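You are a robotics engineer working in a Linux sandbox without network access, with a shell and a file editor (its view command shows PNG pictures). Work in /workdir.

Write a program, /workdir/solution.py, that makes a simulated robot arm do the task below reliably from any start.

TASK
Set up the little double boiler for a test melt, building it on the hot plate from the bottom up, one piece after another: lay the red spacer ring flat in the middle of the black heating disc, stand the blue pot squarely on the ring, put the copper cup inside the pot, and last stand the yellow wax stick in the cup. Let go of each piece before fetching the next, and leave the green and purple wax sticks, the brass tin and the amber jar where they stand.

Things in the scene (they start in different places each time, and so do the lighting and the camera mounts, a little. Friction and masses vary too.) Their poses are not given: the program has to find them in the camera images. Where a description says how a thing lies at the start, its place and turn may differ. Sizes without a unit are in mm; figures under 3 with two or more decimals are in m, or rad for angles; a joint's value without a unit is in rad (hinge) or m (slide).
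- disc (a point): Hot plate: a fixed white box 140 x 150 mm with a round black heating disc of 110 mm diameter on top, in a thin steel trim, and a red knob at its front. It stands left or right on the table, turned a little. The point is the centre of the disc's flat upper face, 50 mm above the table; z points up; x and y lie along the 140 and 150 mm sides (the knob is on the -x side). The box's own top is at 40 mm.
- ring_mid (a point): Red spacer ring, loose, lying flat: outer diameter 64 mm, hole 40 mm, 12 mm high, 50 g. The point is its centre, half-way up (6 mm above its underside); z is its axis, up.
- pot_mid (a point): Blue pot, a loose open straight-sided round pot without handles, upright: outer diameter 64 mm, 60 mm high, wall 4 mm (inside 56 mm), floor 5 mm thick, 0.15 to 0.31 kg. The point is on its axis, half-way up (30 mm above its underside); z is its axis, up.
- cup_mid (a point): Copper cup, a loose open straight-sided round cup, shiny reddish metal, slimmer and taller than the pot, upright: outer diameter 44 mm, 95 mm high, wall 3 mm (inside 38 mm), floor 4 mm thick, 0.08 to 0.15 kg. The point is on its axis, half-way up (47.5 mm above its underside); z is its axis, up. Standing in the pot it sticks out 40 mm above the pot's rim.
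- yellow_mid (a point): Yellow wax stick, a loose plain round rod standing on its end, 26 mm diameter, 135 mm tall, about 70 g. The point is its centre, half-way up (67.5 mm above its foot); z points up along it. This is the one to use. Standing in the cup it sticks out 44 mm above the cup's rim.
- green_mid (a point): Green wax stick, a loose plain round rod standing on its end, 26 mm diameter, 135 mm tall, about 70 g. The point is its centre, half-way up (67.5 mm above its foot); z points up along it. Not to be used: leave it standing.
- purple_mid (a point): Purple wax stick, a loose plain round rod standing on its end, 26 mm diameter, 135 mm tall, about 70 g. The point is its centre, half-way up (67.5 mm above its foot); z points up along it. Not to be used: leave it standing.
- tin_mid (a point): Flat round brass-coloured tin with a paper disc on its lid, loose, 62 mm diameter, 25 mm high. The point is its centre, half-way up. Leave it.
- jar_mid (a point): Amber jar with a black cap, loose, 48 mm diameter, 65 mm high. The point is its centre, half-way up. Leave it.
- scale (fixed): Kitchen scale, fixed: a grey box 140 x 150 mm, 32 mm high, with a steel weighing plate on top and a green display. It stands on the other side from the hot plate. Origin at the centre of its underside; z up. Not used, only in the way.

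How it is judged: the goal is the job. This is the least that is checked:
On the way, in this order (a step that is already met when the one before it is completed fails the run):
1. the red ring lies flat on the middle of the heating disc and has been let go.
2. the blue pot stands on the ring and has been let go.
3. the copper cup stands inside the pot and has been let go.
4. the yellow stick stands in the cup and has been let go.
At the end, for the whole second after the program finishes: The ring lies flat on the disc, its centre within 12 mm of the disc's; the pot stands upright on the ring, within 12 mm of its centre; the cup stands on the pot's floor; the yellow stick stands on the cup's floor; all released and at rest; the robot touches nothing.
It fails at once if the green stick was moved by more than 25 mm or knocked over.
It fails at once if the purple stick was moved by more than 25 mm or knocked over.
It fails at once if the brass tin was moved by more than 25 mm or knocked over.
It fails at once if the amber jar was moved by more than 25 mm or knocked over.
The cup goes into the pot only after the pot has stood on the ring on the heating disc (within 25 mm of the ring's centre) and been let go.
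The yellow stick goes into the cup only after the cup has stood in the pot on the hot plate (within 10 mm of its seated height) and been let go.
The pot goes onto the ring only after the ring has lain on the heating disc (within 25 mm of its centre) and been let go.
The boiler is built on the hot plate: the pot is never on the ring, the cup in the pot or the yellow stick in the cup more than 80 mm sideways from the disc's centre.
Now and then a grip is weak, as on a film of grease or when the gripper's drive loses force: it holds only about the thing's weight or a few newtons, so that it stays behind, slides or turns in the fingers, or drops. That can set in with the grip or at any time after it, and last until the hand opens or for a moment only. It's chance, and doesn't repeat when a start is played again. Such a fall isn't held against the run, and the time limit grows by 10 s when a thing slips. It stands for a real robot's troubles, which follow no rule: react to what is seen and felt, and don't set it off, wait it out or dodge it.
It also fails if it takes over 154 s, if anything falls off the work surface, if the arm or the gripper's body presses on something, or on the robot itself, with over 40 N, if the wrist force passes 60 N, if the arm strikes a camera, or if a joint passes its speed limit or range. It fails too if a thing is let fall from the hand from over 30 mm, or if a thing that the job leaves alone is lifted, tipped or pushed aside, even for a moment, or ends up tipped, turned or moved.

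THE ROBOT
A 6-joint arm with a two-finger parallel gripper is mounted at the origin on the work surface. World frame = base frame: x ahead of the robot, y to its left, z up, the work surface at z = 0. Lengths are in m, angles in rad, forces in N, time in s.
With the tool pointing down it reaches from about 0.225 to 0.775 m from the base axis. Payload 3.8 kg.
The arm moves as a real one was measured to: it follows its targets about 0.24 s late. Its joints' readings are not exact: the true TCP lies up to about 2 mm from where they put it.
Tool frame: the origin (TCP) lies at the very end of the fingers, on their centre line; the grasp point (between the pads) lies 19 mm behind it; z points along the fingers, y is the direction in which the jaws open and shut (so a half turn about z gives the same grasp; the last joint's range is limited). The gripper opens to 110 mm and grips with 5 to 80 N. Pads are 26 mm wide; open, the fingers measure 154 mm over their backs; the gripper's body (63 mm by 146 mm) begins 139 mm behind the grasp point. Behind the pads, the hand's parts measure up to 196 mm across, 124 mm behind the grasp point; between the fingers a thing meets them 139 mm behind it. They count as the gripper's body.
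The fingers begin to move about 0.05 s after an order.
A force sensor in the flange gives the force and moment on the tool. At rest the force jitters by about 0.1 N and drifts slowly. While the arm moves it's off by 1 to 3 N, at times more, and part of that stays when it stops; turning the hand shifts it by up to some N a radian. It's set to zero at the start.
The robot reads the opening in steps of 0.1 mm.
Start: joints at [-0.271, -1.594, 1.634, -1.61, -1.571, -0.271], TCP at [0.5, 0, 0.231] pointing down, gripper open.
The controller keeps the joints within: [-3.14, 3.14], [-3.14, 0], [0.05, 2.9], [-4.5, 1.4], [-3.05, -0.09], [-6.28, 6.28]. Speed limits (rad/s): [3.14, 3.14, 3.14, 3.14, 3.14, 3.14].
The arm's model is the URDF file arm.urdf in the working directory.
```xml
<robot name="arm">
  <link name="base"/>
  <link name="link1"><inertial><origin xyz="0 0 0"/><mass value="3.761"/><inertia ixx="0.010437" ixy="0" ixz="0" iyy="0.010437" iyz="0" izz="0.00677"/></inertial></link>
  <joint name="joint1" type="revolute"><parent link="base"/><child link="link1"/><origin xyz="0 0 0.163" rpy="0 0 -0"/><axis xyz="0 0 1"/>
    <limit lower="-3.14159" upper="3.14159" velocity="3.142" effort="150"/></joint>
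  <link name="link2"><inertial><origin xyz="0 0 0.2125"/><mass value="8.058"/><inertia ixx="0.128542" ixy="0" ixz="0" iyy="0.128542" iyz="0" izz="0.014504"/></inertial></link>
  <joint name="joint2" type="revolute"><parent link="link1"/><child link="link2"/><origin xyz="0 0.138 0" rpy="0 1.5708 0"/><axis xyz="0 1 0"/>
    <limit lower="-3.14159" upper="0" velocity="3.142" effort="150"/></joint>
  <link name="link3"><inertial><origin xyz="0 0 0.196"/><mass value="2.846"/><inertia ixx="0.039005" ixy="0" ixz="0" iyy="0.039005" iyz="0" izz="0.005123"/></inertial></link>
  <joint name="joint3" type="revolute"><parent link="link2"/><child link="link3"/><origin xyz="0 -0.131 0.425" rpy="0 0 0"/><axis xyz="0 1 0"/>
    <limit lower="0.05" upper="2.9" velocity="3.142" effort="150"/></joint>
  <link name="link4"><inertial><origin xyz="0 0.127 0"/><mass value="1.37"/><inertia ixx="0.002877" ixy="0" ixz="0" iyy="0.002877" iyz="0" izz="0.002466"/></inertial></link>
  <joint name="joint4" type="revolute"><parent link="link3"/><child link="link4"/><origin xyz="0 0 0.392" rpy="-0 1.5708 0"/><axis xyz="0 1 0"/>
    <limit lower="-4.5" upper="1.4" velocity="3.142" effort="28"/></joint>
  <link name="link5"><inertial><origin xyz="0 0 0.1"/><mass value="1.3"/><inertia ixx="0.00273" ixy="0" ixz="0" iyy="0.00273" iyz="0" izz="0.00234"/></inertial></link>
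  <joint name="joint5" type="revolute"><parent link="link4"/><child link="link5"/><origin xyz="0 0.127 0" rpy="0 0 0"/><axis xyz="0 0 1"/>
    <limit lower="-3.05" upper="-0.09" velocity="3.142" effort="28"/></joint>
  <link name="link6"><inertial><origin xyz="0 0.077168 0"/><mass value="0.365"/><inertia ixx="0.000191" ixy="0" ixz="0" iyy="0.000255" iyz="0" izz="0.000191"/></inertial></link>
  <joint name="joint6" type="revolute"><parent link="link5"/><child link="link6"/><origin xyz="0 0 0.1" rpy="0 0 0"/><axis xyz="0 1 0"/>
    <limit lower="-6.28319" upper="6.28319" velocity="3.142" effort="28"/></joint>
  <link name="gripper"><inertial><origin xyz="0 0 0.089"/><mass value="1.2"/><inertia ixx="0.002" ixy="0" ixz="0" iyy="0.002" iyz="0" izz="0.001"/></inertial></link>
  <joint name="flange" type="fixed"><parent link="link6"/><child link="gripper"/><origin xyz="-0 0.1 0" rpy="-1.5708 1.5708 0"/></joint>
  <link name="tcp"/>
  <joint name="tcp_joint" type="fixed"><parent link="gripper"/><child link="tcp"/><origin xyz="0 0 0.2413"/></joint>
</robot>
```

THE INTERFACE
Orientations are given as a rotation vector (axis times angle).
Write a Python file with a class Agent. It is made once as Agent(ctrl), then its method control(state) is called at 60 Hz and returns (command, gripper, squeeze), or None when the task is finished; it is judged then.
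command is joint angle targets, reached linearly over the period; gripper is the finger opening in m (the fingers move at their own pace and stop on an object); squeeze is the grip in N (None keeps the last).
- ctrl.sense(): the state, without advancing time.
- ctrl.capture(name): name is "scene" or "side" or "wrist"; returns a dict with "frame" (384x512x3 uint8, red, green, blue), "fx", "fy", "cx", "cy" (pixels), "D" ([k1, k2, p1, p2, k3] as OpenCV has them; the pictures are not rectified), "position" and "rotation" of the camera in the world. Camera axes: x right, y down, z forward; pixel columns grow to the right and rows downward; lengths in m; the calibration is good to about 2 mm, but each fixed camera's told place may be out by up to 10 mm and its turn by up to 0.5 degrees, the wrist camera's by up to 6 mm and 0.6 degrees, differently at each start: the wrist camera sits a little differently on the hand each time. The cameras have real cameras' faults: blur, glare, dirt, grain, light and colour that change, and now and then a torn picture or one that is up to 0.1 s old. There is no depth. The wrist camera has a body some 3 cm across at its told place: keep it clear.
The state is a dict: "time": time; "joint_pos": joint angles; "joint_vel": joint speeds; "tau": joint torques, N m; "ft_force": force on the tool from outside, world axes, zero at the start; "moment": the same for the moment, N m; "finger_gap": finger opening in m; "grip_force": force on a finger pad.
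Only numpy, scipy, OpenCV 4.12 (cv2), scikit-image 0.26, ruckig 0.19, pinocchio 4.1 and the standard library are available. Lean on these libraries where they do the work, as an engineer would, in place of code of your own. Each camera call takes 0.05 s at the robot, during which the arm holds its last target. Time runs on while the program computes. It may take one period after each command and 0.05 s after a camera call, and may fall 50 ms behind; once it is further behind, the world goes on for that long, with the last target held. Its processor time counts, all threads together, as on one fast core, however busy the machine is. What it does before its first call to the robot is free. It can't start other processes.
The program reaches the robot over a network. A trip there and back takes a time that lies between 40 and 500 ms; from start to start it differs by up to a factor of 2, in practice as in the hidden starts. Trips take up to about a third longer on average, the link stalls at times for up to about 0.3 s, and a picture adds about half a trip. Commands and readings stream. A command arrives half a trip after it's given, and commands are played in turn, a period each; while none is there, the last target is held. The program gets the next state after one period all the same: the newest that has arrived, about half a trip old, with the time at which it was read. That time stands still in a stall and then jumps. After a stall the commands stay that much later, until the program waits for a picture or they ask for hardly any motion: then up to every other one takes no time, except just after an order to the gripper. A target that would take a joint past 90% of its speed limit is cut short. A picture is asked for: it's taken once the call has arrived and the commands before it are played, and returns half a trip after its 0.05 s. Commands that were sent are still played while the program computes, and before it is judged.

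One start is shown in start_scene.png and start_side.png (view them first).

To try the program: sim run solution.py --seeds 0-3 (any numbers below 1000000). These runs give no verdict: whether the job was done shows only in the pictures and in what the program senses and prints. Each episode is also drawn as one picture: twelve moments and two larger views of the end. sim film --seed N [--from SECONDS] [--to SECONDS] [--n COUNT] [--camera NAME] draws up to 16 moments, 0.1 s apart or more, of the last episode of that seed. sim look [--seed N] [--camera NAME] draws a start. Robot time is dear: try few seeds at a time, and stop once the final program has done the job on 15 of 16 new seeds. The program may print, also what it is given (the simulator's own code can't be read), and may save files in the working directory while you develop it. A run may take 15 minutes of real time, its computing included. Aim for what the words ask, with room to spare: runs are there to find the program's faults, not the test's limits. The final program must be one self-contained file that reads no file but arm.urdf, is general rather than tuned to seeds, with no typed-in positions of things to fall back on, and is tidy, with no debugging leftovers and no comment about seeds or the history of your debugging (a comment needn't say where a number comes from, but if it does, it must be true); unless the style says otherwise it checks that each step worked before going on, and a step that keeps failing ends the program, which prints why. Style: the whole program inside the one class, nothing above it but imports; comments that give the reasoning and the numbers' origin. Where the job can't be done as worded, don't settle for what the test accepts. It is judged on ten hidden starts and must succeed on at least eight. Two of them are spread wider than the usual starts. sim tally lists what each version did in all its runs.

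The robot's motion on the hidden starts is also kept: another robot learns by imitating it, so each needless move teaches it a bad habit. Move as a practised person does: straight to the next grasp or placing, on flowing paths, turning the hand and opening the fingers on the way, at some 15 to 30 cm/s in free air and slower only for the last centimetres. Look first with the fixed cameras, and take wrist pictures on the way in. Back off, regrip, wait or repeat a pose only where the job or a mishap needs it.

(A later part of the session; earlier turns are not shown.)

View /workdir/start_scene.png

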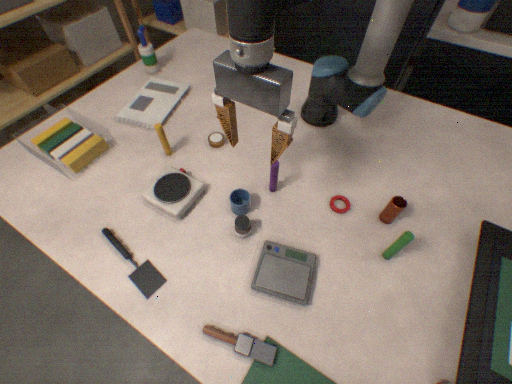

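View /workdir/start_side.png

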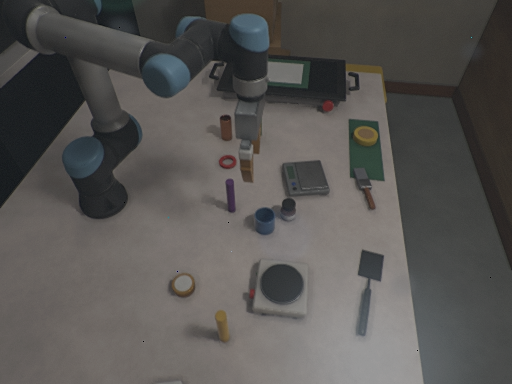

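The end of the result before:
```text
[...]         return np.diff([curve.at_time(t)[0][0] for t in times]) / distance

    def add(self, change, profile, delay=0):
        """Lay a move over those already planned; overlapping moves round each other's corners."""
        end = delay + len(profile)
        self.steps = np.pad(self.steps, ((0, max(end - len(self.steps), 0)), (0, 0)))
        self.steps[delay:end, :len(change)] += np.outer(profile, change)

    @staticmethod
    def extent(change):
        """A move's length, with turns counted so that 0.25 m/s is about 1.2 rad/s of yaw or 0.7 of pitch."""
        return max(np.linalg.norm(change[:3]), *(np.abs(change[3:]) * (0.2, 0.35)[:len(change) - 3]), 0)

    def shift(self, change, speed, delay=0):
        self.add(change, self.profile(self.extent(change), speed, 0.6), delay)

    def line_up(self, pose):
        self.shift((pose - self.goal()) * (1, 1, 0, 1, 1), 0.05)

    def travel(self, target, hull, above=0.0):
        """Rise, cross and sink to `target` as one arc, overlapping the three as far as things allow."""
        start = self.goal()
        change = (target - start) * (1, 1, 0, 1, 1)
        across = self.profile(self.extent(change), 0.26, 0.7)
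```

```bash
cd /workdir; wc -l solution.py; sed -n '480,$p' solution.py | head -c 29000
```

```bash
cd /workdir; sed -n '/def check_grip/,$p' solution.py
```

```text
1021 solution.py
        across = self.profile(self.extent(change), 0.26, 0.7)
        shares, done = np.linspace(0, 1, 30), np.cumsum(across)
        floor = self.floor(start + shares[:, None] * change, hull)
        need = np.interp(done, shares, floor)
        moved = done * self.extent(change)
        need[(moved < 0.002) | (moved > moved[-1] - 0.002)] = 0  # both ends are known to be clear
        top = max(need.max(), start[2], target[2] + above)
        up, down = self.profile(top - start[2], 0.22, 0.8), self.profile(top - target[2], 0.18, 0.6)
        rising = start[2] + (top - start[2]) * np.cumsum(up)
        sinking = top - (top - target[2]) * np.cumsum(down)
        ticks = np.arange(len(across))
        cross_at = max(0, (np.searchsorted(rising, need - 1e-6) - ticks).max())
        last_high = (ticks - np.searchsorted(-sinking, 1e-6 - need))[need > target[2]].max(initial=0)
        sink_at = max(cross_at + max(len(across) + min(14, len(down) // 2) - len(down), last_high), len(up) - 6)
        begin = max(len(self.steps) - 6, 0)
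        self.add((0, 0, top - start[2]), up, begin)
        self.add(change, across, begin + cross_at)
        self.add((0, 0, target[2] - top), down, begin + sink_at)

    def halt(self):
        """Brake along the planned path within a quarter of a second."""
        path = np.vstack([np.zeros(5), np.cumsum(self.steps, axis=0)])
        times = np.r_[0, np.cumsum(np.linspace(1, 0, 15))]
        self.steps = np.diff([np.interp(times, np.arange(len(path)), part) for part in path.T]).T

    def back_off(self, rise):
        """The targets run ahead of the arm: take them back to its height, then rise."""
        self.steps = self.steps[:0]
        self.add((0, 0, self.hand().translation[2] - self.pose[2]), np.full(3, 1 / 3))
        self.shift((0, 0, rise), 0.15)

    def pressing(self, force):
        """The force sensor's zero wanders in motion, so compare with a moment ago."""
        push = np.array(self.push)
        return push[-2:].min() - np.median(push[:20]) > force

    def run(self, left=0, until=None):
        """Play the plan until `left` periods of it remain. True if `until` came first."""
        while len(self.steps) > left:
            if (yield from self.wait(self.DT, until)):
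                return True
        return False

    def wait(self, seconds, until=None):
        for _ in range(round(seconds / self.DT)):
            if self.held and self.state["finger_gap"] < self.opening + 0.003 and self.state["grip_force"] < 1:
                raise self.Mishap(f"the {self.held.name} slipped out of the fingers")
            if until and until():
                return True
            yield
        return False

    # ---------------------------------------------------------------- room for the hand

    def hull(self, gap, load=()):
        """Points on the hand, in the tool frame: the task's sizes, and wedge fingers as the wrist camera shows them."""
        points = [(x, side * (gap / 2 + share * min(0.004 + 0.48 * depth, 0.043)), -depth)
                  for depth in (0, 0.02, 0.04, 0.06, 0.08, 0.11) for side in (-1, 1)
                  for x in (-0.014, 0.014) for share in (0, 0.5, 1)]
        points += itertools.product((-0.016, 0.016), np.linspace(-0.098, 0.098, 9), [-0.143])
        points += itertools.product((-0.032, 0, 0.032), np.linspace(-0.073, 0.073, 7), (-0.158, -0.2, -0.24))
        points += list(self.eye.translation + np.array(list(itertools.product((-0.015, 0.015), repeat=3))))
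        return np.array(points + list(load))

    def load(self):
        """Points on the held piece's foot, and on where the foot would be if it slid 25 mm."""
        r, h = self.THINGS[self.held.name][:2]
        across = np.cross(self.held.axis, (0, 1, 0))
        rim = [r * (np.cos(a) * across + (0, np.sin(a), 0)) for a in np.radians(range(0, 360, 30))]
        return [self.held.centre - depth * self.held.axis + point for point in rim + [np.zeros(3)]
                for depth in (h / 2, h / 2 + min(0.025, h / 2))]

    def distance(self, name, xy):
        """How far points are from a thing, seen from above."""
        r, h = self.THINGS[name][:2]
        offset = xy - self.at[name][:2]
        if name in self.turn:  # a 140 x 150 mm box; the hot plate's knob adds 20 mm at its front
            knob = 0.01 * (name == "disc")
            local = offset @ pin.exp3(self.turn[name] * self.UP)[:2, :2] + (knob, 0)
            return np.linalg.norm(np.maximum(np.abs(local) - (0.07 + knob, 0.075), 0), axis=-1)
        axis = self.axis[name][:2]
        return np.linalg.norm(offset - np.clip(offset @ axis, -h / 2, h / 2)[..., None] * axis, axis=-1) - r

    def surroundings(self, points, skip):
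        """The points' distances from each thing, seen from above, and the heights of the things' tops."""
        names = [name for name in self.at if name not in skip and not (self.held and name == self.held.name)]
        tops = [self.at[n][2] + (self.THINGS[n][1] / 2 if self.axis[n][2] else self.THINGS[n][0]) for n in names]
        return np.stack([self.distance(n, points[..., :2]) for n in names], -1), np.array(tops)

    def sweep(self, poses, hull):
        return np.array([hull @ self.frame(pose).rotation.T + pose[:3] for pose in poses])

    def clearance(self, poses, hull, skip):
        """Room round the hand at each pose. Heights are known about three times better than places."""
        points = self.sweep(poses, hull)
        gaps, tops = self.surroundings(points, skip)
        return np.maximum(gaps, 3 * (points[..., 2:] - tops)).min((1, 2))

    def floor(self, poses, hull):
        """The lowest TCP height at each pose that passes everything with 15 mm to spare."""
        points = self.sweep(poses * (1, 1, 0, 1, 1), hull)
        gaps, tops = self.surroundings(points, ())
        return (np.where(gaps < 0.015, tops, 0).max(2) - points[..., 2]).max(1) + 0.015

    def best_yaw(self, tips, gap, *skip):
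        """The pieces are round, so turn the hand only as far as it takes to keep 25 mm from the neighbours."""
        now = self.goal()[3]
        yaws = now + np.radians(np.arange(-180, 181, 10))
        yaws = yaws[np.abs(yaws - np.arctan2(tips[1], tips[0])) < 2.3]
        room = self.clearance(np.array([[*tips, yaw, 0] for yaw in yaws]), self.hull(gap), skip)
        best = (np.minimum(room, 0.025) - 0.004 * np.abs(yaws - now)).argmax()
        return yaws[best], room[best]

    def attainable(self, pose):
        """Can the arm get to a leaning pose from above, clear of things, cameras, the table and itself?"""
        q, hull = self.q, self.hull(0.09)
        raised = np.r_[pose[:2], max(pose[2], 0.18), pose[3:]]
        for way in [*np.linspace(np.r_[self.goal()[:2], raised[2], self.goal()[3:]], raised, 8), pose]:
            q, error = self.ik(way, q, 6)
            if error > 1e-3 or q[2] < 0.3 or abs(q[4] + np.pi / 2) > 1.3:
                return False
            # The shoulder, the forearm's outer half and the wrist, as balls of 6 cm with 1.5 cm to spare.
            hub, shoulder, elbow, *wrist = [self.data.oMi[joint].translation for joint in range(1, 7)]
            arm = np.vstack([hub, shoulder, np.linspace(elbow, wrist[0], 8)[4:], np.linspace(*wrist[:2], 3), wrist[2]])
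            hand = hull @ self.frame(way).rotation.T + way[:3]
            gaps, tops = self.surroundings(arm, ())
            if (cdist(arm, list(self.cameras.values())).min() < 0.15 or cdist(arm[:-1], hand).min() < 0.075
                    or np.hypot(gaps.clip(0), (arm[:, 2:] - tops).clip(0)).min() < 0.075
                    or arm[:, 2].min() < 0.09 or hand[:, 2].min() < 0 or np.linalg.norm(wrist[1][:2]) < 0.17):
                return False
        return True

    # ---------------------------------------------------------------- pictures

    def picture(self, name):
        shot = self.ctrl.capture(name)
        self.state = self.ctrl.sense()
        return self.prepare(name, shot, self.state)

    def prepare(self, name, shot, state):
        """Work out the camera's pose, what the robot hides, and each pixel's colour against the table's."""
        pic = SimpleNamespace(name=name, maps={}, gap=state["finger_gap"], hand=self.fk(state["joint_pos"]),
                              D=shot["D"], f=np.array([shot["fx"], shot["fy"]]), c=np.array([shot["cx"], shot["cy"]]),
                              pose=pin.SE3(pin.exp3(np.array(shot["rotation"])), np.array(shot["position"])))
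        if name == "wrist":
            if self.eye is None:
                self.eye = pic.hand.actInv(pic.pose)
            pic.hand = pic.pose * self.eye.inverse()  # where the hand was when the picture was taken
            pic.pose = pic.hand * self.mounted(self.mount)
        else:
            self.cameras[name] = pic.pose.translation.copy()
        pic.free = self.unhidden(pic, state["joint_pos"])
        rgb = cv2.GaussianBlur(shot["frame"].astype(np.float32), (0, 0), 0.7)
        if name != "wrist":  # the black arm is always in view, so the darkest pixels show the veil of glare
            rgb = np.maximum(rgb - np.float32(0.7 * np.quantile(rgb[::4, ::4], 0.005, axis=(0, 1))), 0)
        log = cv2.log(rgb + 4)
        small = cv2.resize(log, None, fx=1 / 8, fy=1 / 8, interpolation=cv2.INTER_AREA)
        table = pic.free[4::8, 4::8].astype(np.float32)
        if name != "wrist":
            area = self.project(pic, np.c_[self.grid[self.reachable][::50], np.zeros(self.reachable.sum())[::50]])
            table *= cv2.fillConvexPoly(np.zeros_like(table), cv2.convexHull(np.int32(area / 8)), 1)
        # The table is the brighter majority. Smoothing over the pixels that resemble it gives its
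        # colour everywhere, and dividing by that removes the light's tint and unevenness.
        lit = small[table > 0]
        ground = plain = np.median(lit[lit.sum(1) >= np.quantile(lit.sum(1), 0.4)], axis=0)
        opponent = np.float32([[1 / 3, 1 / 3, 1 / 3], [0.707, -0.707, 0], [0.408, 0.408, -0.816]])
        for blur in (10, 6, 4):
            off = (small - ground) @ opponent.T / np.float32([0.3, 0.1, 0.1])
            weight = (table * np.exp(-(off ** 2).sum(2)))[..., None]
            total = cv2.GaussianBlur(np.dstack([small * weight, weight]), (0, 0), blur)
            ground = (total[..., :3] + 1e-3 * plain) / (total[..., 3:] + 1e-3)
        relative = log - cv2.resize(ground, log.shape[1::-1])
        pic.light, pic.u, pic.v = cv2.split(cv2.transform(relative, opponent))
        pic.edges = cv2.transform(cv2.exp(relative), opponent * np.float32([[1], [2], [2]]))  # shadows count less
        return pic

    def mounted(self, mount):
        return pin.SE3(pin.exp3(mount[3:]) @ self.eye.rotation, self.eye.translation + mount[:3])

    @staticmethod
    def project(pic, points, pose=None):
        """Pixels of points of any shape; these lenses have only the k1 and k2 terms."""
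        pose = pic.pose if pose is None else pose
        local = (points - pose.translation) @ pose.rotation
        xy = local[..., :2] / np.maximum(local[..., 2:], 0.01)
        r2 = np.minimum(xy[..., :1] ** 2 + xy[..., 1:] ** 2, 2)
        return xy * (1 + r2 * (pic.D[0] + r2 * pic.D[1])) * pic.f + pic.c

    @staticmethod
    def sample(image, pixels, how=cv2.INTER_LINEAR):
        return cv2.remap(image, pixels.astype(np.float32), None, how)

    def unhidden(self, pic, q):
        """1 where the robot is not in the picture, padded by the doubt in the camera's place."""
        wrist = pic.name == "wrist"
        pad = 0.0015 if wrist else 0.010
        wedge = ((-pad, pad), (0.002 + pad, pad), (0.043 + pad, -0.08), (0.043 + pad, -0.158), (-pad, -0.158))
        parts = [[(x, side * (pic.gap / 2 + y), z) for x in (-0.013 - pad, 0.013 + pad) for y, z in wedge] for side in (-1, 1)]
        parts.append(list(itertools.product((-0.023 - 2 * pad, 0.04), (-0.08, 0.08), (-0.158, -0.16 if wrist else -0.25))))
        parts = [np.array(part) @ pic.hand.rotation.T + pic.hand.translation for part in parts]
        if not wrist:  # the links, as 7 cm capsules; the upper arm's 425 mm is the URDF's
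            self.fk(q)
            joints = [joint.translation for joint in self.data.oMi]
            chain = [*joints[:3], self.data.oMi[2].act(0.425 * self.UP), *joints[3:], pic.hand.act(-0.22 * self.UP)]
            ball = np.array([v for v in itertools.product((-1, 0, 1), repeat=3) if any(v)])
            ball = 0.07 * ball / np.linalg.norm(ball, axis=1, keepdims=True)
            parts += [np.vstack([a + ball, b + ball]) for a, b in itertools.pairwise(chain)]
        free = np.ones((384, 512), np.uint8)
        for part in parts:
            cv2.fillConvexPoly(free, cv2.convexHull(np.int32(self.project(pic, part).round())), 0)
        return free

    def likeness(self, pic, name):
        """How much each pixel has the thing's colour, from 0 to 1."""
        if name not in pic.maps:
            hue, spread, strength = self.THINGS[name][2:]
            if hue is None:
                value = -pic.light - 1.5 * np.maximum(cv2.magnitude(pic.u, pic.v) - 0.15, 0)
            else:
                c, s, t = np.float32([np.cos(np.radians(hue)), np.sin(np.radians(hue)), np.tan(np.radians(spread))])
                value = pic.u * c + pic.v * s - np.abs(pic.v * c - pic.u * s) / t
            pic.maps[name] = np.clip(value / np.float32(strength), 0, 1)
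        return pic.maps[name]

    # ---------------------------------------------------------------- finding things by colour and shape

    def survey(self):
        """Find everything with all three cameras. Only if the hand hides something, move it and look again."""
        pics = []
        for move in (None, (-0.12, 0, 0.08), (0.24, 0, 0)):
            if move:
                self.say(f"no clear view of the {unclear[0]}; looking again")
                self.shift(move, 0.25)
                yield from self.run()
                yield from self.wait(0.3)
            pics += [self.picture(camera) for camera in self.bias]
            for _ in range(2):
                if move or self.calibrate(pics[-1]):
                    break
                pics[-1] = self.picture("wrist")
            found = self.find_all(pics)
            unclear = [name for name in found if found[name].score < self.CLEAR]
            if not unclear:
                break
        for name in (*self.PIECES, "disc"):
            if found[name].score < 0.15:
                raise self.Stuck(f"cannot see the {name}")
        # The fixed cameras are out by up to 15 mm; things that the wrist camera sees too tell by how much.
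        for camera in self.cameras:
            offsets = [f.views[camera][0] - f.views["wrist"][0] for f in found.values() if {camera, "wrist"} <= f.views.keys()]
            if offsets:
                self.bias[camera][:2] = np.median(offsets, axis=0)
        self.at = {name: self.blend(f) for name, f in found.items()}
        self.sight_disc(pics[-1], 1)
        # The red knob gives the hot plate's turn: pictures show it 85 mm from the disc, 0.3 rad off the -x axis.
        angles = np.radians(np.arange(-45, 81, 3))
        knob = self.at["disc"] - 0.085 * np.c_[np.cos(angles), np.sin(angles), 0 * angles]
        red = sum(self.sample(cv2.blur(self.likeness(pic, "ring") * pic.free, (5, 5)),
                              self.project(pic, knob + self.bias[pic.name])[None])[0] for pic in pics)
        self.turn["disc"] = angles[red.argmax()] - 0.3

    def find_all(self, pics):
        allowed, found = self.reachable.copy(), {}
        for name, (r, h, *_) in self.THINGS.items():
            if name == "scale":  # it stands on the other side from the hot plate, at any turn
                side = allowed & (self.grid[..., 1] * found["disc"].centre[1] < 0)
                side &= np.linalg.norm(self.grid - self.search(pics, name, side, h / 2).centre[:2], axis=2) < 0.05
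                turns = {yaw: self.search(pics, name, side, h / 2, yaw=yaw) for yaw in np.radians(range(-45, 45, 10))}
                self.turn[name], found[name] = max(turns.items(), key=lambda item: item[1].score)
            else:
                found[name] = self.search(pics, name, allowed, h / 2)
            if found[name].score > self.CLEAR:
                allowed &= np.linalg.norm(self.grid - found[name].centre[:2], axis=2) > r + 0.025
        return found

    def template(self, name):
        """Points just inside and just outside a thing's outline, as (sideways, towards the camera, along its axis)."""
        r, h = self.THINGS[name][:2]
        turn = np.radians(np.arange(15, 360, 30))

        def circle(radius, z):
            return np.c_[radius * np.cos(turn), radius * np.sin(turn), np.broadcast_to(z, 12)]

        def outline(radius, z):
            sides = [(side * radius, 0, share * z) for side in (-1, 1) for share in (-0.6, -0.2, 0.2, 0.6)]
            return np.vstack([circle(radius, np.where(np.sin(turn) > 0, -z, z)), sides])

        if name == "ring":  # its hole counts as outside, as does the tin's paper disc
            return circle(0.026, 0.003), np.vstack([outline(r + 0.008, h / 2)[:12], circle(0.008, 0)])
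        if name == "tin":
            return outline(0.027, h / 2)[:12], np.vstack([outline(r + 0.008, h / 2)[:12], circle(0.012, h / 2)])
        if name == "disc":
            return np.vstack([circle(r - 0.007, h / 2), circle(r / 3, h / 2)[::3]]), circle(r + 0.010, h / 2 - 0.005)
        if name == "jar":  # the dark cap, against the table behind and beside it and the white label in front
            beside = [(side * (r + 0.006), 0.008, h / 2 - down) for side in (-1, 1) for down in (0.008, 0.02)]
            return (np.vstack([circle(r - 0.008, h / 2), circle(r / 4, h / 2)[::3]]),
                    np.vstack([circle(r + 0.004, h / 2)[6:], beside, circle(r, -0.012)[2:4]]))
        if name == "scale":
            edge = np.array([(a, b) for a in np.linspace(-0.8, 0.8, 5) for b in (-1, 1)])
            square = np.c_[np.vstack([edge, edge[:, ::-1]]), np.zeros(20)]
            return square * (0.064, 0.069, 0) + (0, 0, 0.01), square * (0.088, 0.093, 0)
        return outline(r - 0.006, h / 2 - 0.004), outline(r + 0.008, h / 2 + 0.003)

    def match(self, pic, name, centres, axis=UP, yaw=0.0):
        """For each trial centre: colour inside the outline less colour outside, and the share in view."""
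        if name == "scale":
            frames = pin.exp3(self.UP * yaw).T
        else:
            view = pic.pose.translation - centres
            axes = axis * np.where(view @ axis < 0, -1, 1)[:, None]
            side = np.cross(view, axes)
            side /= np.linalg.norm(side, axis=1, keepdims=True) + 1e-9
            frames = np.stack([side, np.cross(axes, side), axes], 1)
        means, seen = [], []
        for points in self.template(name):
            pixels = self.project(pic, centres[:, None] + points @ frames)
            free = self.sample(pic.free, pixels, cv2.INTER_NEAREST)
            seen.append(free.mean(1))
            means.append((self.sample(self.likeness(pic, name), pixels) * free).sum(1) / np.maximum(free.sum(1), 1))
        return (means[0] - means[1]) * np.minimum(*seen), np.minimum(*seen)

    def search(self, pics, name, allowed, z, axis=UP, yaw=0.0):
        """The grid cell where the pictures agree best, each allowed to be 10 mm out."""
        r, _, hue = self.THINGS[name][:3]
        if r > 0.05:  # half the resolution is enough for the big things
            allowed = allowed.copy()
            allowed[::2] = allowed[:, ::2] = False
        cells = np.dstack([self.grid, np.broadcast_to(z, allowed.shape)])
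        total, weight, maps = np.zeros(allowed.shape), np.full(allowed.shape, 0.5), []
        for pic in pics:
            centres = cells[allowed] + self.bias[pic.name]
            pixels = self.project(pic, centres)[None]
            size = (2 * int(r * pic.f[0] / np.linalg.norm(centres.mean(0) - pic.pose.translation)) + 1,) * 2
            near = self.sample(cv2.blur(self.likeness(pic, name) * pic.free, size), pixels)[0] > (0.12 if hue else 0.3)
            score, seen = np.zeros(len(centres)), self.sample(cv2.blur(np.float32(pic.free), size), pixels)[0]
            if near.any():
                score[near], seen[near] = self.match(pic, name, centres[near], axis, yaw)
            maps.append(np.zeros(allowed.shape))
            maps[-1][allowed] = score
            total += 0.7 * cv2.dilate(maps[-1], np.ones((5, 5))) + 0.3 * maps[-1]
            weight[allowed] += seen
        total *= allowed / weight
        i, j = np.unravel_index(total.argmax(), total.shape)
        window = np.s_[max(i - 4, 0):i + 5, max(j - 4, 0):j + 5]
        views = {}
        for pic, score in zip(pics, maps):
            if (best := score[window].max()) > views.get(pic.name, (None, 0.25))[1]:
                share = np.maximum(score[window] - 0.75 * best, 0)[..., None]
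                xy = (self.grid[window] * share).sum((0, 1)) / share.sum()
                views[pic.name] = xy + self.bias[pic.name][:2], best
        return SimpleNamespace(score=total[i, j], centre=cells[i, j], axis=axis, views=views)

    def blend(self, found):
        if not found.views:
            return found.centre
        places = [xy - self.bias[camera][:2] for camera, (xy, _) in found.views.items()]
        return np.r_[np.average(places, axis=0, weights=[s ** 4 for _, s in found.views.values()]), found.centre[2]]

    # ---------------------------------------------------------------- measuring by edges, with the wrist camera

    def sight(self, name, reach, least=0.17):
        """Measure a piece that is not in the hand, and return the picture.

        A torn or late picture fits badly or at the wrong height, so another is taken. If the third
        agrees, the piece does rest at another height: that is searched for along the line of sight.
        In sample pictures a piece that was there scored 0.21 or more, and an empty place up to 0.29
        (typically 0.1), so `least` is raised where there is reason to doubt.
        """
        piece, expected, axis = self.PIECES[name], self.at[name], self.axis[name]
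        hidden = piece.rim - piece.seat if abs(expected[2] - self.THINGS[name][1] / 2 - piece.seat) < 0.002 else 0
        for rises in ([0], [0], np.arange(-0.045, 0.065, 0.012)):
            pic = self.picture("wrist")
            span = np.arange(-reach, reach + 1e-6, 0.003)
            trials = expected + np.stack(np.meshgrid(span, span, [0]), -1).reshape(-1, 3)
            centre = trials[self.match(pic, name, trials, axis)[0].argmax()]
            ray = (centre - pic.pose.translation) / (centre - pic.pose.translation)[2]
            seen = max((self.measure(pic, name, centre + rise * ray, axis, None if axis[2] else self.UP, hidden)
                        for rise in rises if centre[2] + rise > 0), key=lambda s: s.edge)
            level = abs(seen.centre[2] - expected[2]) < 0.007
            likely = seen.edge + 0.2 * seen.colour if seen.colour > 0.06 else 0
            if likely > least if level else len(rises) > 1 and likely > least + 0.08:
                lowest = self.THINGS[name][1] / 2 if axis[2] else self.THINGS[name][0]
                self.at[name] = np.r_[seen.centre[:2], expected[2] if level else max(seen.centre[2], lowest)]
                self.axis[name] = seen.axis
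                return pic
            yield from self.run()
            yield from self.wait(0.1)
        raise self.Mishap(f"the {name} is not where it should be")

    def sight_seat(self, name, **strictness):
        self.at[name], self.axis[name] = self.seat(name), self.UP
        pic = yield from self.sight(name, 0.012, **strictness)
        if name == "ring":
            self.sight_disc(pic, 1)

    def sight_disc(self, pic, trust):
        seen = self.measure(pic, "disc", self.at["disc"], self.UP)
        ray = seen.centre + 0.025 * self.UP - pic.pose.translation
        if seen.edge > 0.15 and seen.colour > 0.2:  # the trim blurs its size, so go by its known height
            face = pic.pose.translation + ray * (0.05 - pic.pose.translation[2]) / ray[2]
            self.at["disc"][:2] += trust * (face - self.at["disc"])[:2]

    def check_grip(self):
        """See how the piece sits in the fingers, as it may have slid or turned. Returns the doubt in its height."""
        held = self.held
        h = self.THINGS[held.name][1]
        for _ in range(2):
            pic = self.picture("wrist")
            yield from self.wait(self.DT, lambda: True)  # raises if the piece has gone meanwhile
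            jaws, pads = pic.hand.rotation[:, 1], pic.hand.act(-0.019 * self.UP)
            centre, axis = pic.hand.act(held.centre), pic.hand.rotation @ held.axis
            if held.name == "ring":  # taken on the move, so perhaps late: trusted by half
                self.sight_disc(pic, 0.5)
            seen = self.measure(pic, held.name, centre, axis, jaws)
            if seen.edge > 0.18 and np.linalg.norm(seen.centre - centre) < 0.005:
                break
            # Try further afield. Seen end-on there are fewer edges to miss, so a turn must earn its place.
            for tilt, slide in itertools.product(np.radians((0, -6, 6)), (0.01, 0.03) if h > 0.03 else (0.005,)):
                turn = pin.exp3(tilt * jaws)
                trial = self.measure(pic, held.name, pads + turn @ (centre - pads) - slide * self.UP, turn @ axis, jaws)
                seen = max(seen, trial, key=lambda s: s.edge - 0.15 * np.linalg.norm(s.axis - axis))
            if seen.edge > 0.13:
                break
        else:
            return 0.01
        # What is within the measurement's own noise (5 mm of height, 3 degrees) is left as it was.
        foot = seen.centre - h / 2 * seen.axis
        slid = foot[2] - (centre - h / 2 * axis)[2]
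        turned = held.name != "ring" and seen.axis @ axis < np.cos(np.radians(3))
        if abs(slid) < 0.005 and not turned:
            foot[2] -= slid
        else:
            self.say(f"the {held.name} has slid {-1000 * slid:.0f} mm and turned {np.degrees(np.arccos(min(seen.axis @ axis, 1))):.0f} degrees")
        axis = seen.axis if turned else axis
        held.centre, held.axis = pic.hand.actInv(foot + h / 2 * axis) * (1, 0, 1), pic.hand.rotation.T @ axis
        return 0.003 * (abs(slid) >= 0.005 or turned)

    def is_open(self, pic, name):
        """An open end shows the edge of the bore all round; a bottom is plain there."""
        axis, bore = self.axis[name], self.PIECES[name].bore
        turn = np.radians(np.r_[-60:61:8, 120:241:8])[:, None]  # at the sides, where the rim looks widest
        ring = np.cos(turn) * np.cross(axis, self.UP) + np.sin(turn) * self.UP
        face = self.at[name] + self.THINGS[name][1] / 2 * axis
        pixels = self.project(pic, face + np.array([bore + 0.001, bore - 0.002, bore - 0.005])[:, None, None] * ring)
        rim, inner, deeper = self.sample(pic.light, pixels)
        return np.median(np.abs(rim - inner)) > 0.12

    def contour(self, name, centre, axis, eye, hidden=0.0):
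        """The visible edges of a cylinder about its centre, as pairs of neighbouring points."""
        r, h = self.THINGS[name][:2]
        view = eye - centre
        axis = axis if view @ axis > 0 else -axis
        side = np.cross(view, axis)
        side /= np.linalg.norm(side)
        toward = np.cross(axis, side)

        def arc(radius, z, half, count):
            turn = np.linspace(-half, half, count, endpoint=False)[:, None, None] + np.array([[0], [0.01]])
            return 0.988 * radius * (np.cos(turn) * toward + np.sin(turn) * side) + z * axis  # pictured 1.2% slimmer

        parts = [arc(r, h / 2, np.pi, 48)]
        if name == "disc":
            return parts[0]
        if self.PIECES[name].bore and abs(axis[2]) > 0.5:
            parts.append(arc(self.PIECES[name].bore, h / 2, np.pi, 40))
        if view @ toward > r:
            limb = np.arccos(r / (view @ toward))
            if not hidden:
                parts.append(arc(r, -h / 2, limb, 16))
            if name != "ring":
                z = np.linspace(hidden - h / 2, h / 2, 8 if abs(axis[2]) > 0.5 else 20)[:, None, None] + np.array([[0], [0.001]])
                parts += [r * (np.cos(limb) * toward + sign * np.sin(limb) * side) + z * axis for sign in (-1, 1)]
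        return np.vstack(parts)

    def measure(self, pic, name, centre, axis, hinge=None, hidden=0.0):
        """Fit a cylinder's place, and its turn about `hinge` if given, to the edges near a guess."""
        basis = np.eye(3)
        if hinge is None:
            sigma, reaches = (0.006, 0.006, 0.004), ((0.007, 0.007, 0), (0.002, 0.002, 0.006))
        elif hinge[2] > 0.5:  # lying on the table
            sigma, reaches = (0.006, 0.006, 0.004, 0.1), ((0.005, 0.005, 0, 0.12), (0.002, 0.002, 0.004, 0))
        else:  # in the jaws, which centre it along the hinge but may let it slide
            sigma, reaches = (0.004, 0.002, 0.009, 0.07), ((0.003, 0, 0.015, 0.1), (0.001, 0
```

```text
    def check_grip(self):
        """See how the piece sits in the fingers, as it may have slid or turned. Returns the doubt in its height."""
        held = self.held
        h = self.THINGS[held.name][1]
        for _ in range(2):
            pic = self.picture("wrist")
            yield from self.wait(self.DT, lambda: True)  # raises if the piece has gone meanwhile
            jaws, pads = pic.hand.rotation[:, 1], pic.hand.act(-0.019 * self.UP)
            centre, axis = pic.hand.act(held.centre), pic.hand.rotation @ held.axis
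            if held.name == "ring":  # taken on the move, so perhaps late: trusted by half
                self.sight_disc(pic, 0.5)
            seen = self.measure(pic, held.name, centre, axis, jaws)
            if seen.edge > 0.18 and np.linalg.norm(seen.centre - centre) < 0.005:
                break
            # Try further afield. Seen end-on there are fewer edges to miss, so a turn must earn its place.
            for tilt, slide in itertools.product(np.radians((0, -6, 6)), (0.01, 0.03) if h > 0.03 else (0.005,)):
                turn = pin.exp3(tilt * jaws)
                trial = self.measure(pic, held.name, pads + turn @ (centre - pads) - slide * self.UP, turn @ axis, jaws)
                seen = max(seen, trial, key=lambda s: s.edge - 0.15 * np.linalg.norm(s.axis - axis))
            if seen.edge > 0.13:
                break
        else:
            return 0.01
        # What is within the measurement's own noise (5 mm of height, 3 degrees) is left as it was.
        foot = seen.centre - h / 2 * seen.axis
        slid = foot[2] - (centre - h / 2 * axis)[2]
        turned = held.name != "ring" and seen.axis @ axis < np.cos(np.radians(3))
        if abs(slid) < 0.005 and not turned:
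            foot[2] -= slid
        else:
            self.say(f"the {held.name} has slid {-1000 * slid:.0f} mm and turned {np.degrees(np.arccos(min(seen.axis @ axis, 1))):.0f} degrees")
        axis = seen.axis if turned else axis
        held.centre, held.axis = pic.hand.actInv(foot + h / 2 * axis) * (1, 0, 1), pic.hand.rotation.T @ axis
        return 0.003 * (abs(slid) >= 0.005 or turned)

    def is_open(self, pic, name):
        """An open end shows the edge of the bore all round; a bottom is plain there."""
        axis, bore = self.axis[name], self.PIECES[name].bore
        turn = np.radians(np.r_[-60:61:8, 120:241:8])[:, None]  # at the sides, where the rim looks widest
        ring = np.cos(turn) * np.cross(axis, self.UP) + np.sin(turn) * self.UP
        face = self.at[name] + self.THINGS[name][1] / 2 * axis
        pixels = self.project(pic, face + np.array([bore + 0.001, bore - 0.002, bore - 0.005])[:, None, None] * ring)
        rim, inner, deeper = self.sample(pic.light, pixels)
        return np.median(np.abs(rim - inner)) > 0.12

    def contour(self, name, centre, axis, eye, hidden=0.0):
        """The visible edges of a cylinder about its centre, as pairs of neighbouring points."""
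        r, h = self.THINGS[name][:2]
        view = eye - centre
        axis = axis if view @ axis > 0 else -axis
        side = np.cross(view, axis)
        side /= np.linalg.norm(side)
        toward = np.cross(axis, side)

        def arc(radius, z, half, count):
            turn = np.linspace(-half, half, count, endpoint=False)[:, None, None] + np.array([[0], [0.01]])
            return 0.988 * radius * (np.cos(turn) * toward + np.sin(turn) * side) + z * axis  # pictured 1.2% slimmer

        parts = [arc(r, h / 2, np.pi, 48)]
        if name == "disc":
            return parts[0]
        if self.PIECES[name].bore and abs(axis[2]) > 0.5:
            parts.append(arc(self.PIECES[name].bore, h / 2, np.pi, 40))
        if view @ toward > r:
            limb = np.arccos(r / (view @ toward))
            if not hidden:
                parts.append(arc(r, -h / 2, limb, 16))
            if name != "ring":
                z = np.linspace(hidden - h / 2, h / 2, 8 if abs(axis[2]) > 0.5 else 20)[:, None, None] + np.array([[0], [0.001]])
                parts += [r * (np.cos(limb) * toward + sign * np.sin(limb) * side) + z * axis for sign in (-1, 1)]
        return np.vstack(parts)

    def measure(self, pic, name, centre, axis, hinge=None, hidden=0.0):
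        """Fit a cylinder's place, and its turn about `hinge` if given, to the edges near a guess."""
        basis = np.eye(3)
        if hinge is None:
            sigma, reaches = (0.006, 0.006, 0.004), ((0.007, 0.007, 0), (0.002, 0.002, 0.006))
        elif hinge[2] > 0.5:  # lying on the table
            sigma, reaches = (0.006, 0.006, 0.004, 0.1), ((0.005, 0.005, 0, 0.12), (0.002, 0.002, 0.004, 0))
        else:  # in the jaws, which centre it along the hinge but may let it slide
            sigma, reaches = (0.004, 0.002, 0.009, 0.07), ((0.003, 0, 0.015, 0.1), (0.001, 0.001, 0.003, 0))
            basis = np.array([np.cross(hinge, self.UP), hinge, self.UP])

        def turn(p):
            return np.eye(3) if hinge is None else pin.exp3(p[3] * hinge)

        for reach in reaches:
            points = self.contour(name, centre, axis, pic.pose.translation, hidden)
            change, edge = self.align(pic, lambda p: self.project(pic, centre + p[:3] @ basis + points @ turn(p).T),
                                      sigma, reach, pic.free)
            centre, axis = centre + change[:3] @ basis, turn(change) @ axis
        return SimpleNamespace(centre=centre, axis=axis, edge=edge, colour=self.match(pic, name, centre[None], axis)[0][0])

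    def calibrate(self, pic):
        """Find how the wrist camera sits on the hand from the fingers' outline, whose sizes come from sample pictures."""
        y = pic.gap / 2 - 0.0004
        lines = (((-0.0126, y, 0), (0.0126, y, 0), 14), ((0.0126, y, 0), (0.0126, y, -0.05), 10),
                 ((-0.0126, y + 0.001, 0), (-0.0126, y + 0.025, -0.05), 14))
        points = np.vstack([(a + (np.linspace(0.1, 0.9, count)[:, None, None] + [[0], [0.01]]) * np.subtract(b, a)) * (1, side, 1)
                            for a, b, count in lines for side in (-1, 1)])
        free = np.eye(6)[[0, 1, 2, 5]]  # a tilt looks just like a shift at the fingertips, where it matters
        self.mount = np.zeros(6)
        for reach in ((0.009, 0.009, 0.004, 0), (0.001, 0.001, 0.002, 0)):
            change, edge = self.align(pic, lambda p: self.project(pic, points, self.mounted(self.mount + p @ free)),
                                   (0.005, 0.005, 0.004, 0.008), reach)
            self.mount = self.mount + change @ free
        pic.pose = pic.hand * self.mounted(self.mount)
        pic.free = self.unhidden(pic, self.q)
        return edge > 0.22  # sound pictures gave 0.3 and more

    def align(self, pic, outline, sigma, reach, free=None):
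        """The parameters that lay `outline(parameters)` on the picture's edges, and how strong those are.

        A grid out to `reach`, 1.3 pixels apart, finds the right edges, and a pattern search refines the
        fit. `sigma` is a weak pull towards zero for what the picture leaves open.
        """
        count = len(sigma)
        pairs = outline(np.zeros(count))
        start, along = pairs[:, 0], pairs[:, 1] - pairs[:, 0]
        normal = along[:, ::-1] * (1, -1) / np.linalg.norm(along, axis=1, keepdims=True)
        jac = np.stack([(outline(step)[:, 0] - start) / 1e-4 for step in 1e-4 * np.eye(count)])

        def best_of(trials, width):
            pixels = start + np.tensordot(trials, jac, 1)
            jump = self.sample(pic.edges, pixels + width * normal) - self.sample(pic.edges, pixels - width * normal)
            edge = np.sqrt(np.einsum("ijk,ijk->ij", jump, jump))
            edge = edge / (edge + 0.15) - 0.2  # saturating, so that glints cannot win; grain alone gives about 0
            seen = np.ones_like(edge) if free is None else self.sample(free, pixels, cv2.INTER_NEAREST)
            strength = (edge * seen).sum(1) / np.maximum(seen.sum(1), 0.6 * len(start))
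            i = (strength - 0.004 * ((trials / sigma) ** 2).sum(1)).argmax()
            return trials[i], strength[i]

        across = (jac * normal).sum(2)
        spans = [np.linspace(-r, r, 2 * int(np.ceil(r * np.sqrt(np.mean(a ** 2)) / 1.3)) + 1) for r, a in zip(reach, across)]
        best, strength = best_of(np.stack(np.meshgrid(*spans), -1).reshape(-1, count), 1.2)
        per_pixel = np.linalg.inv(np.linalg.cholesky(across @ across.T / len(start) + np.diag(0.1 / np.square(sigma))))
        stencil = np.array(list(itertools.product((0, -1, 1), repeat=count))) @ per_pixel
        for size in (0.8, 0.5, 0.5, 0.3, 0.15, 0.07):
            best, strength = best_of(best + size * stencil, 0.8)
        return best, strength
```

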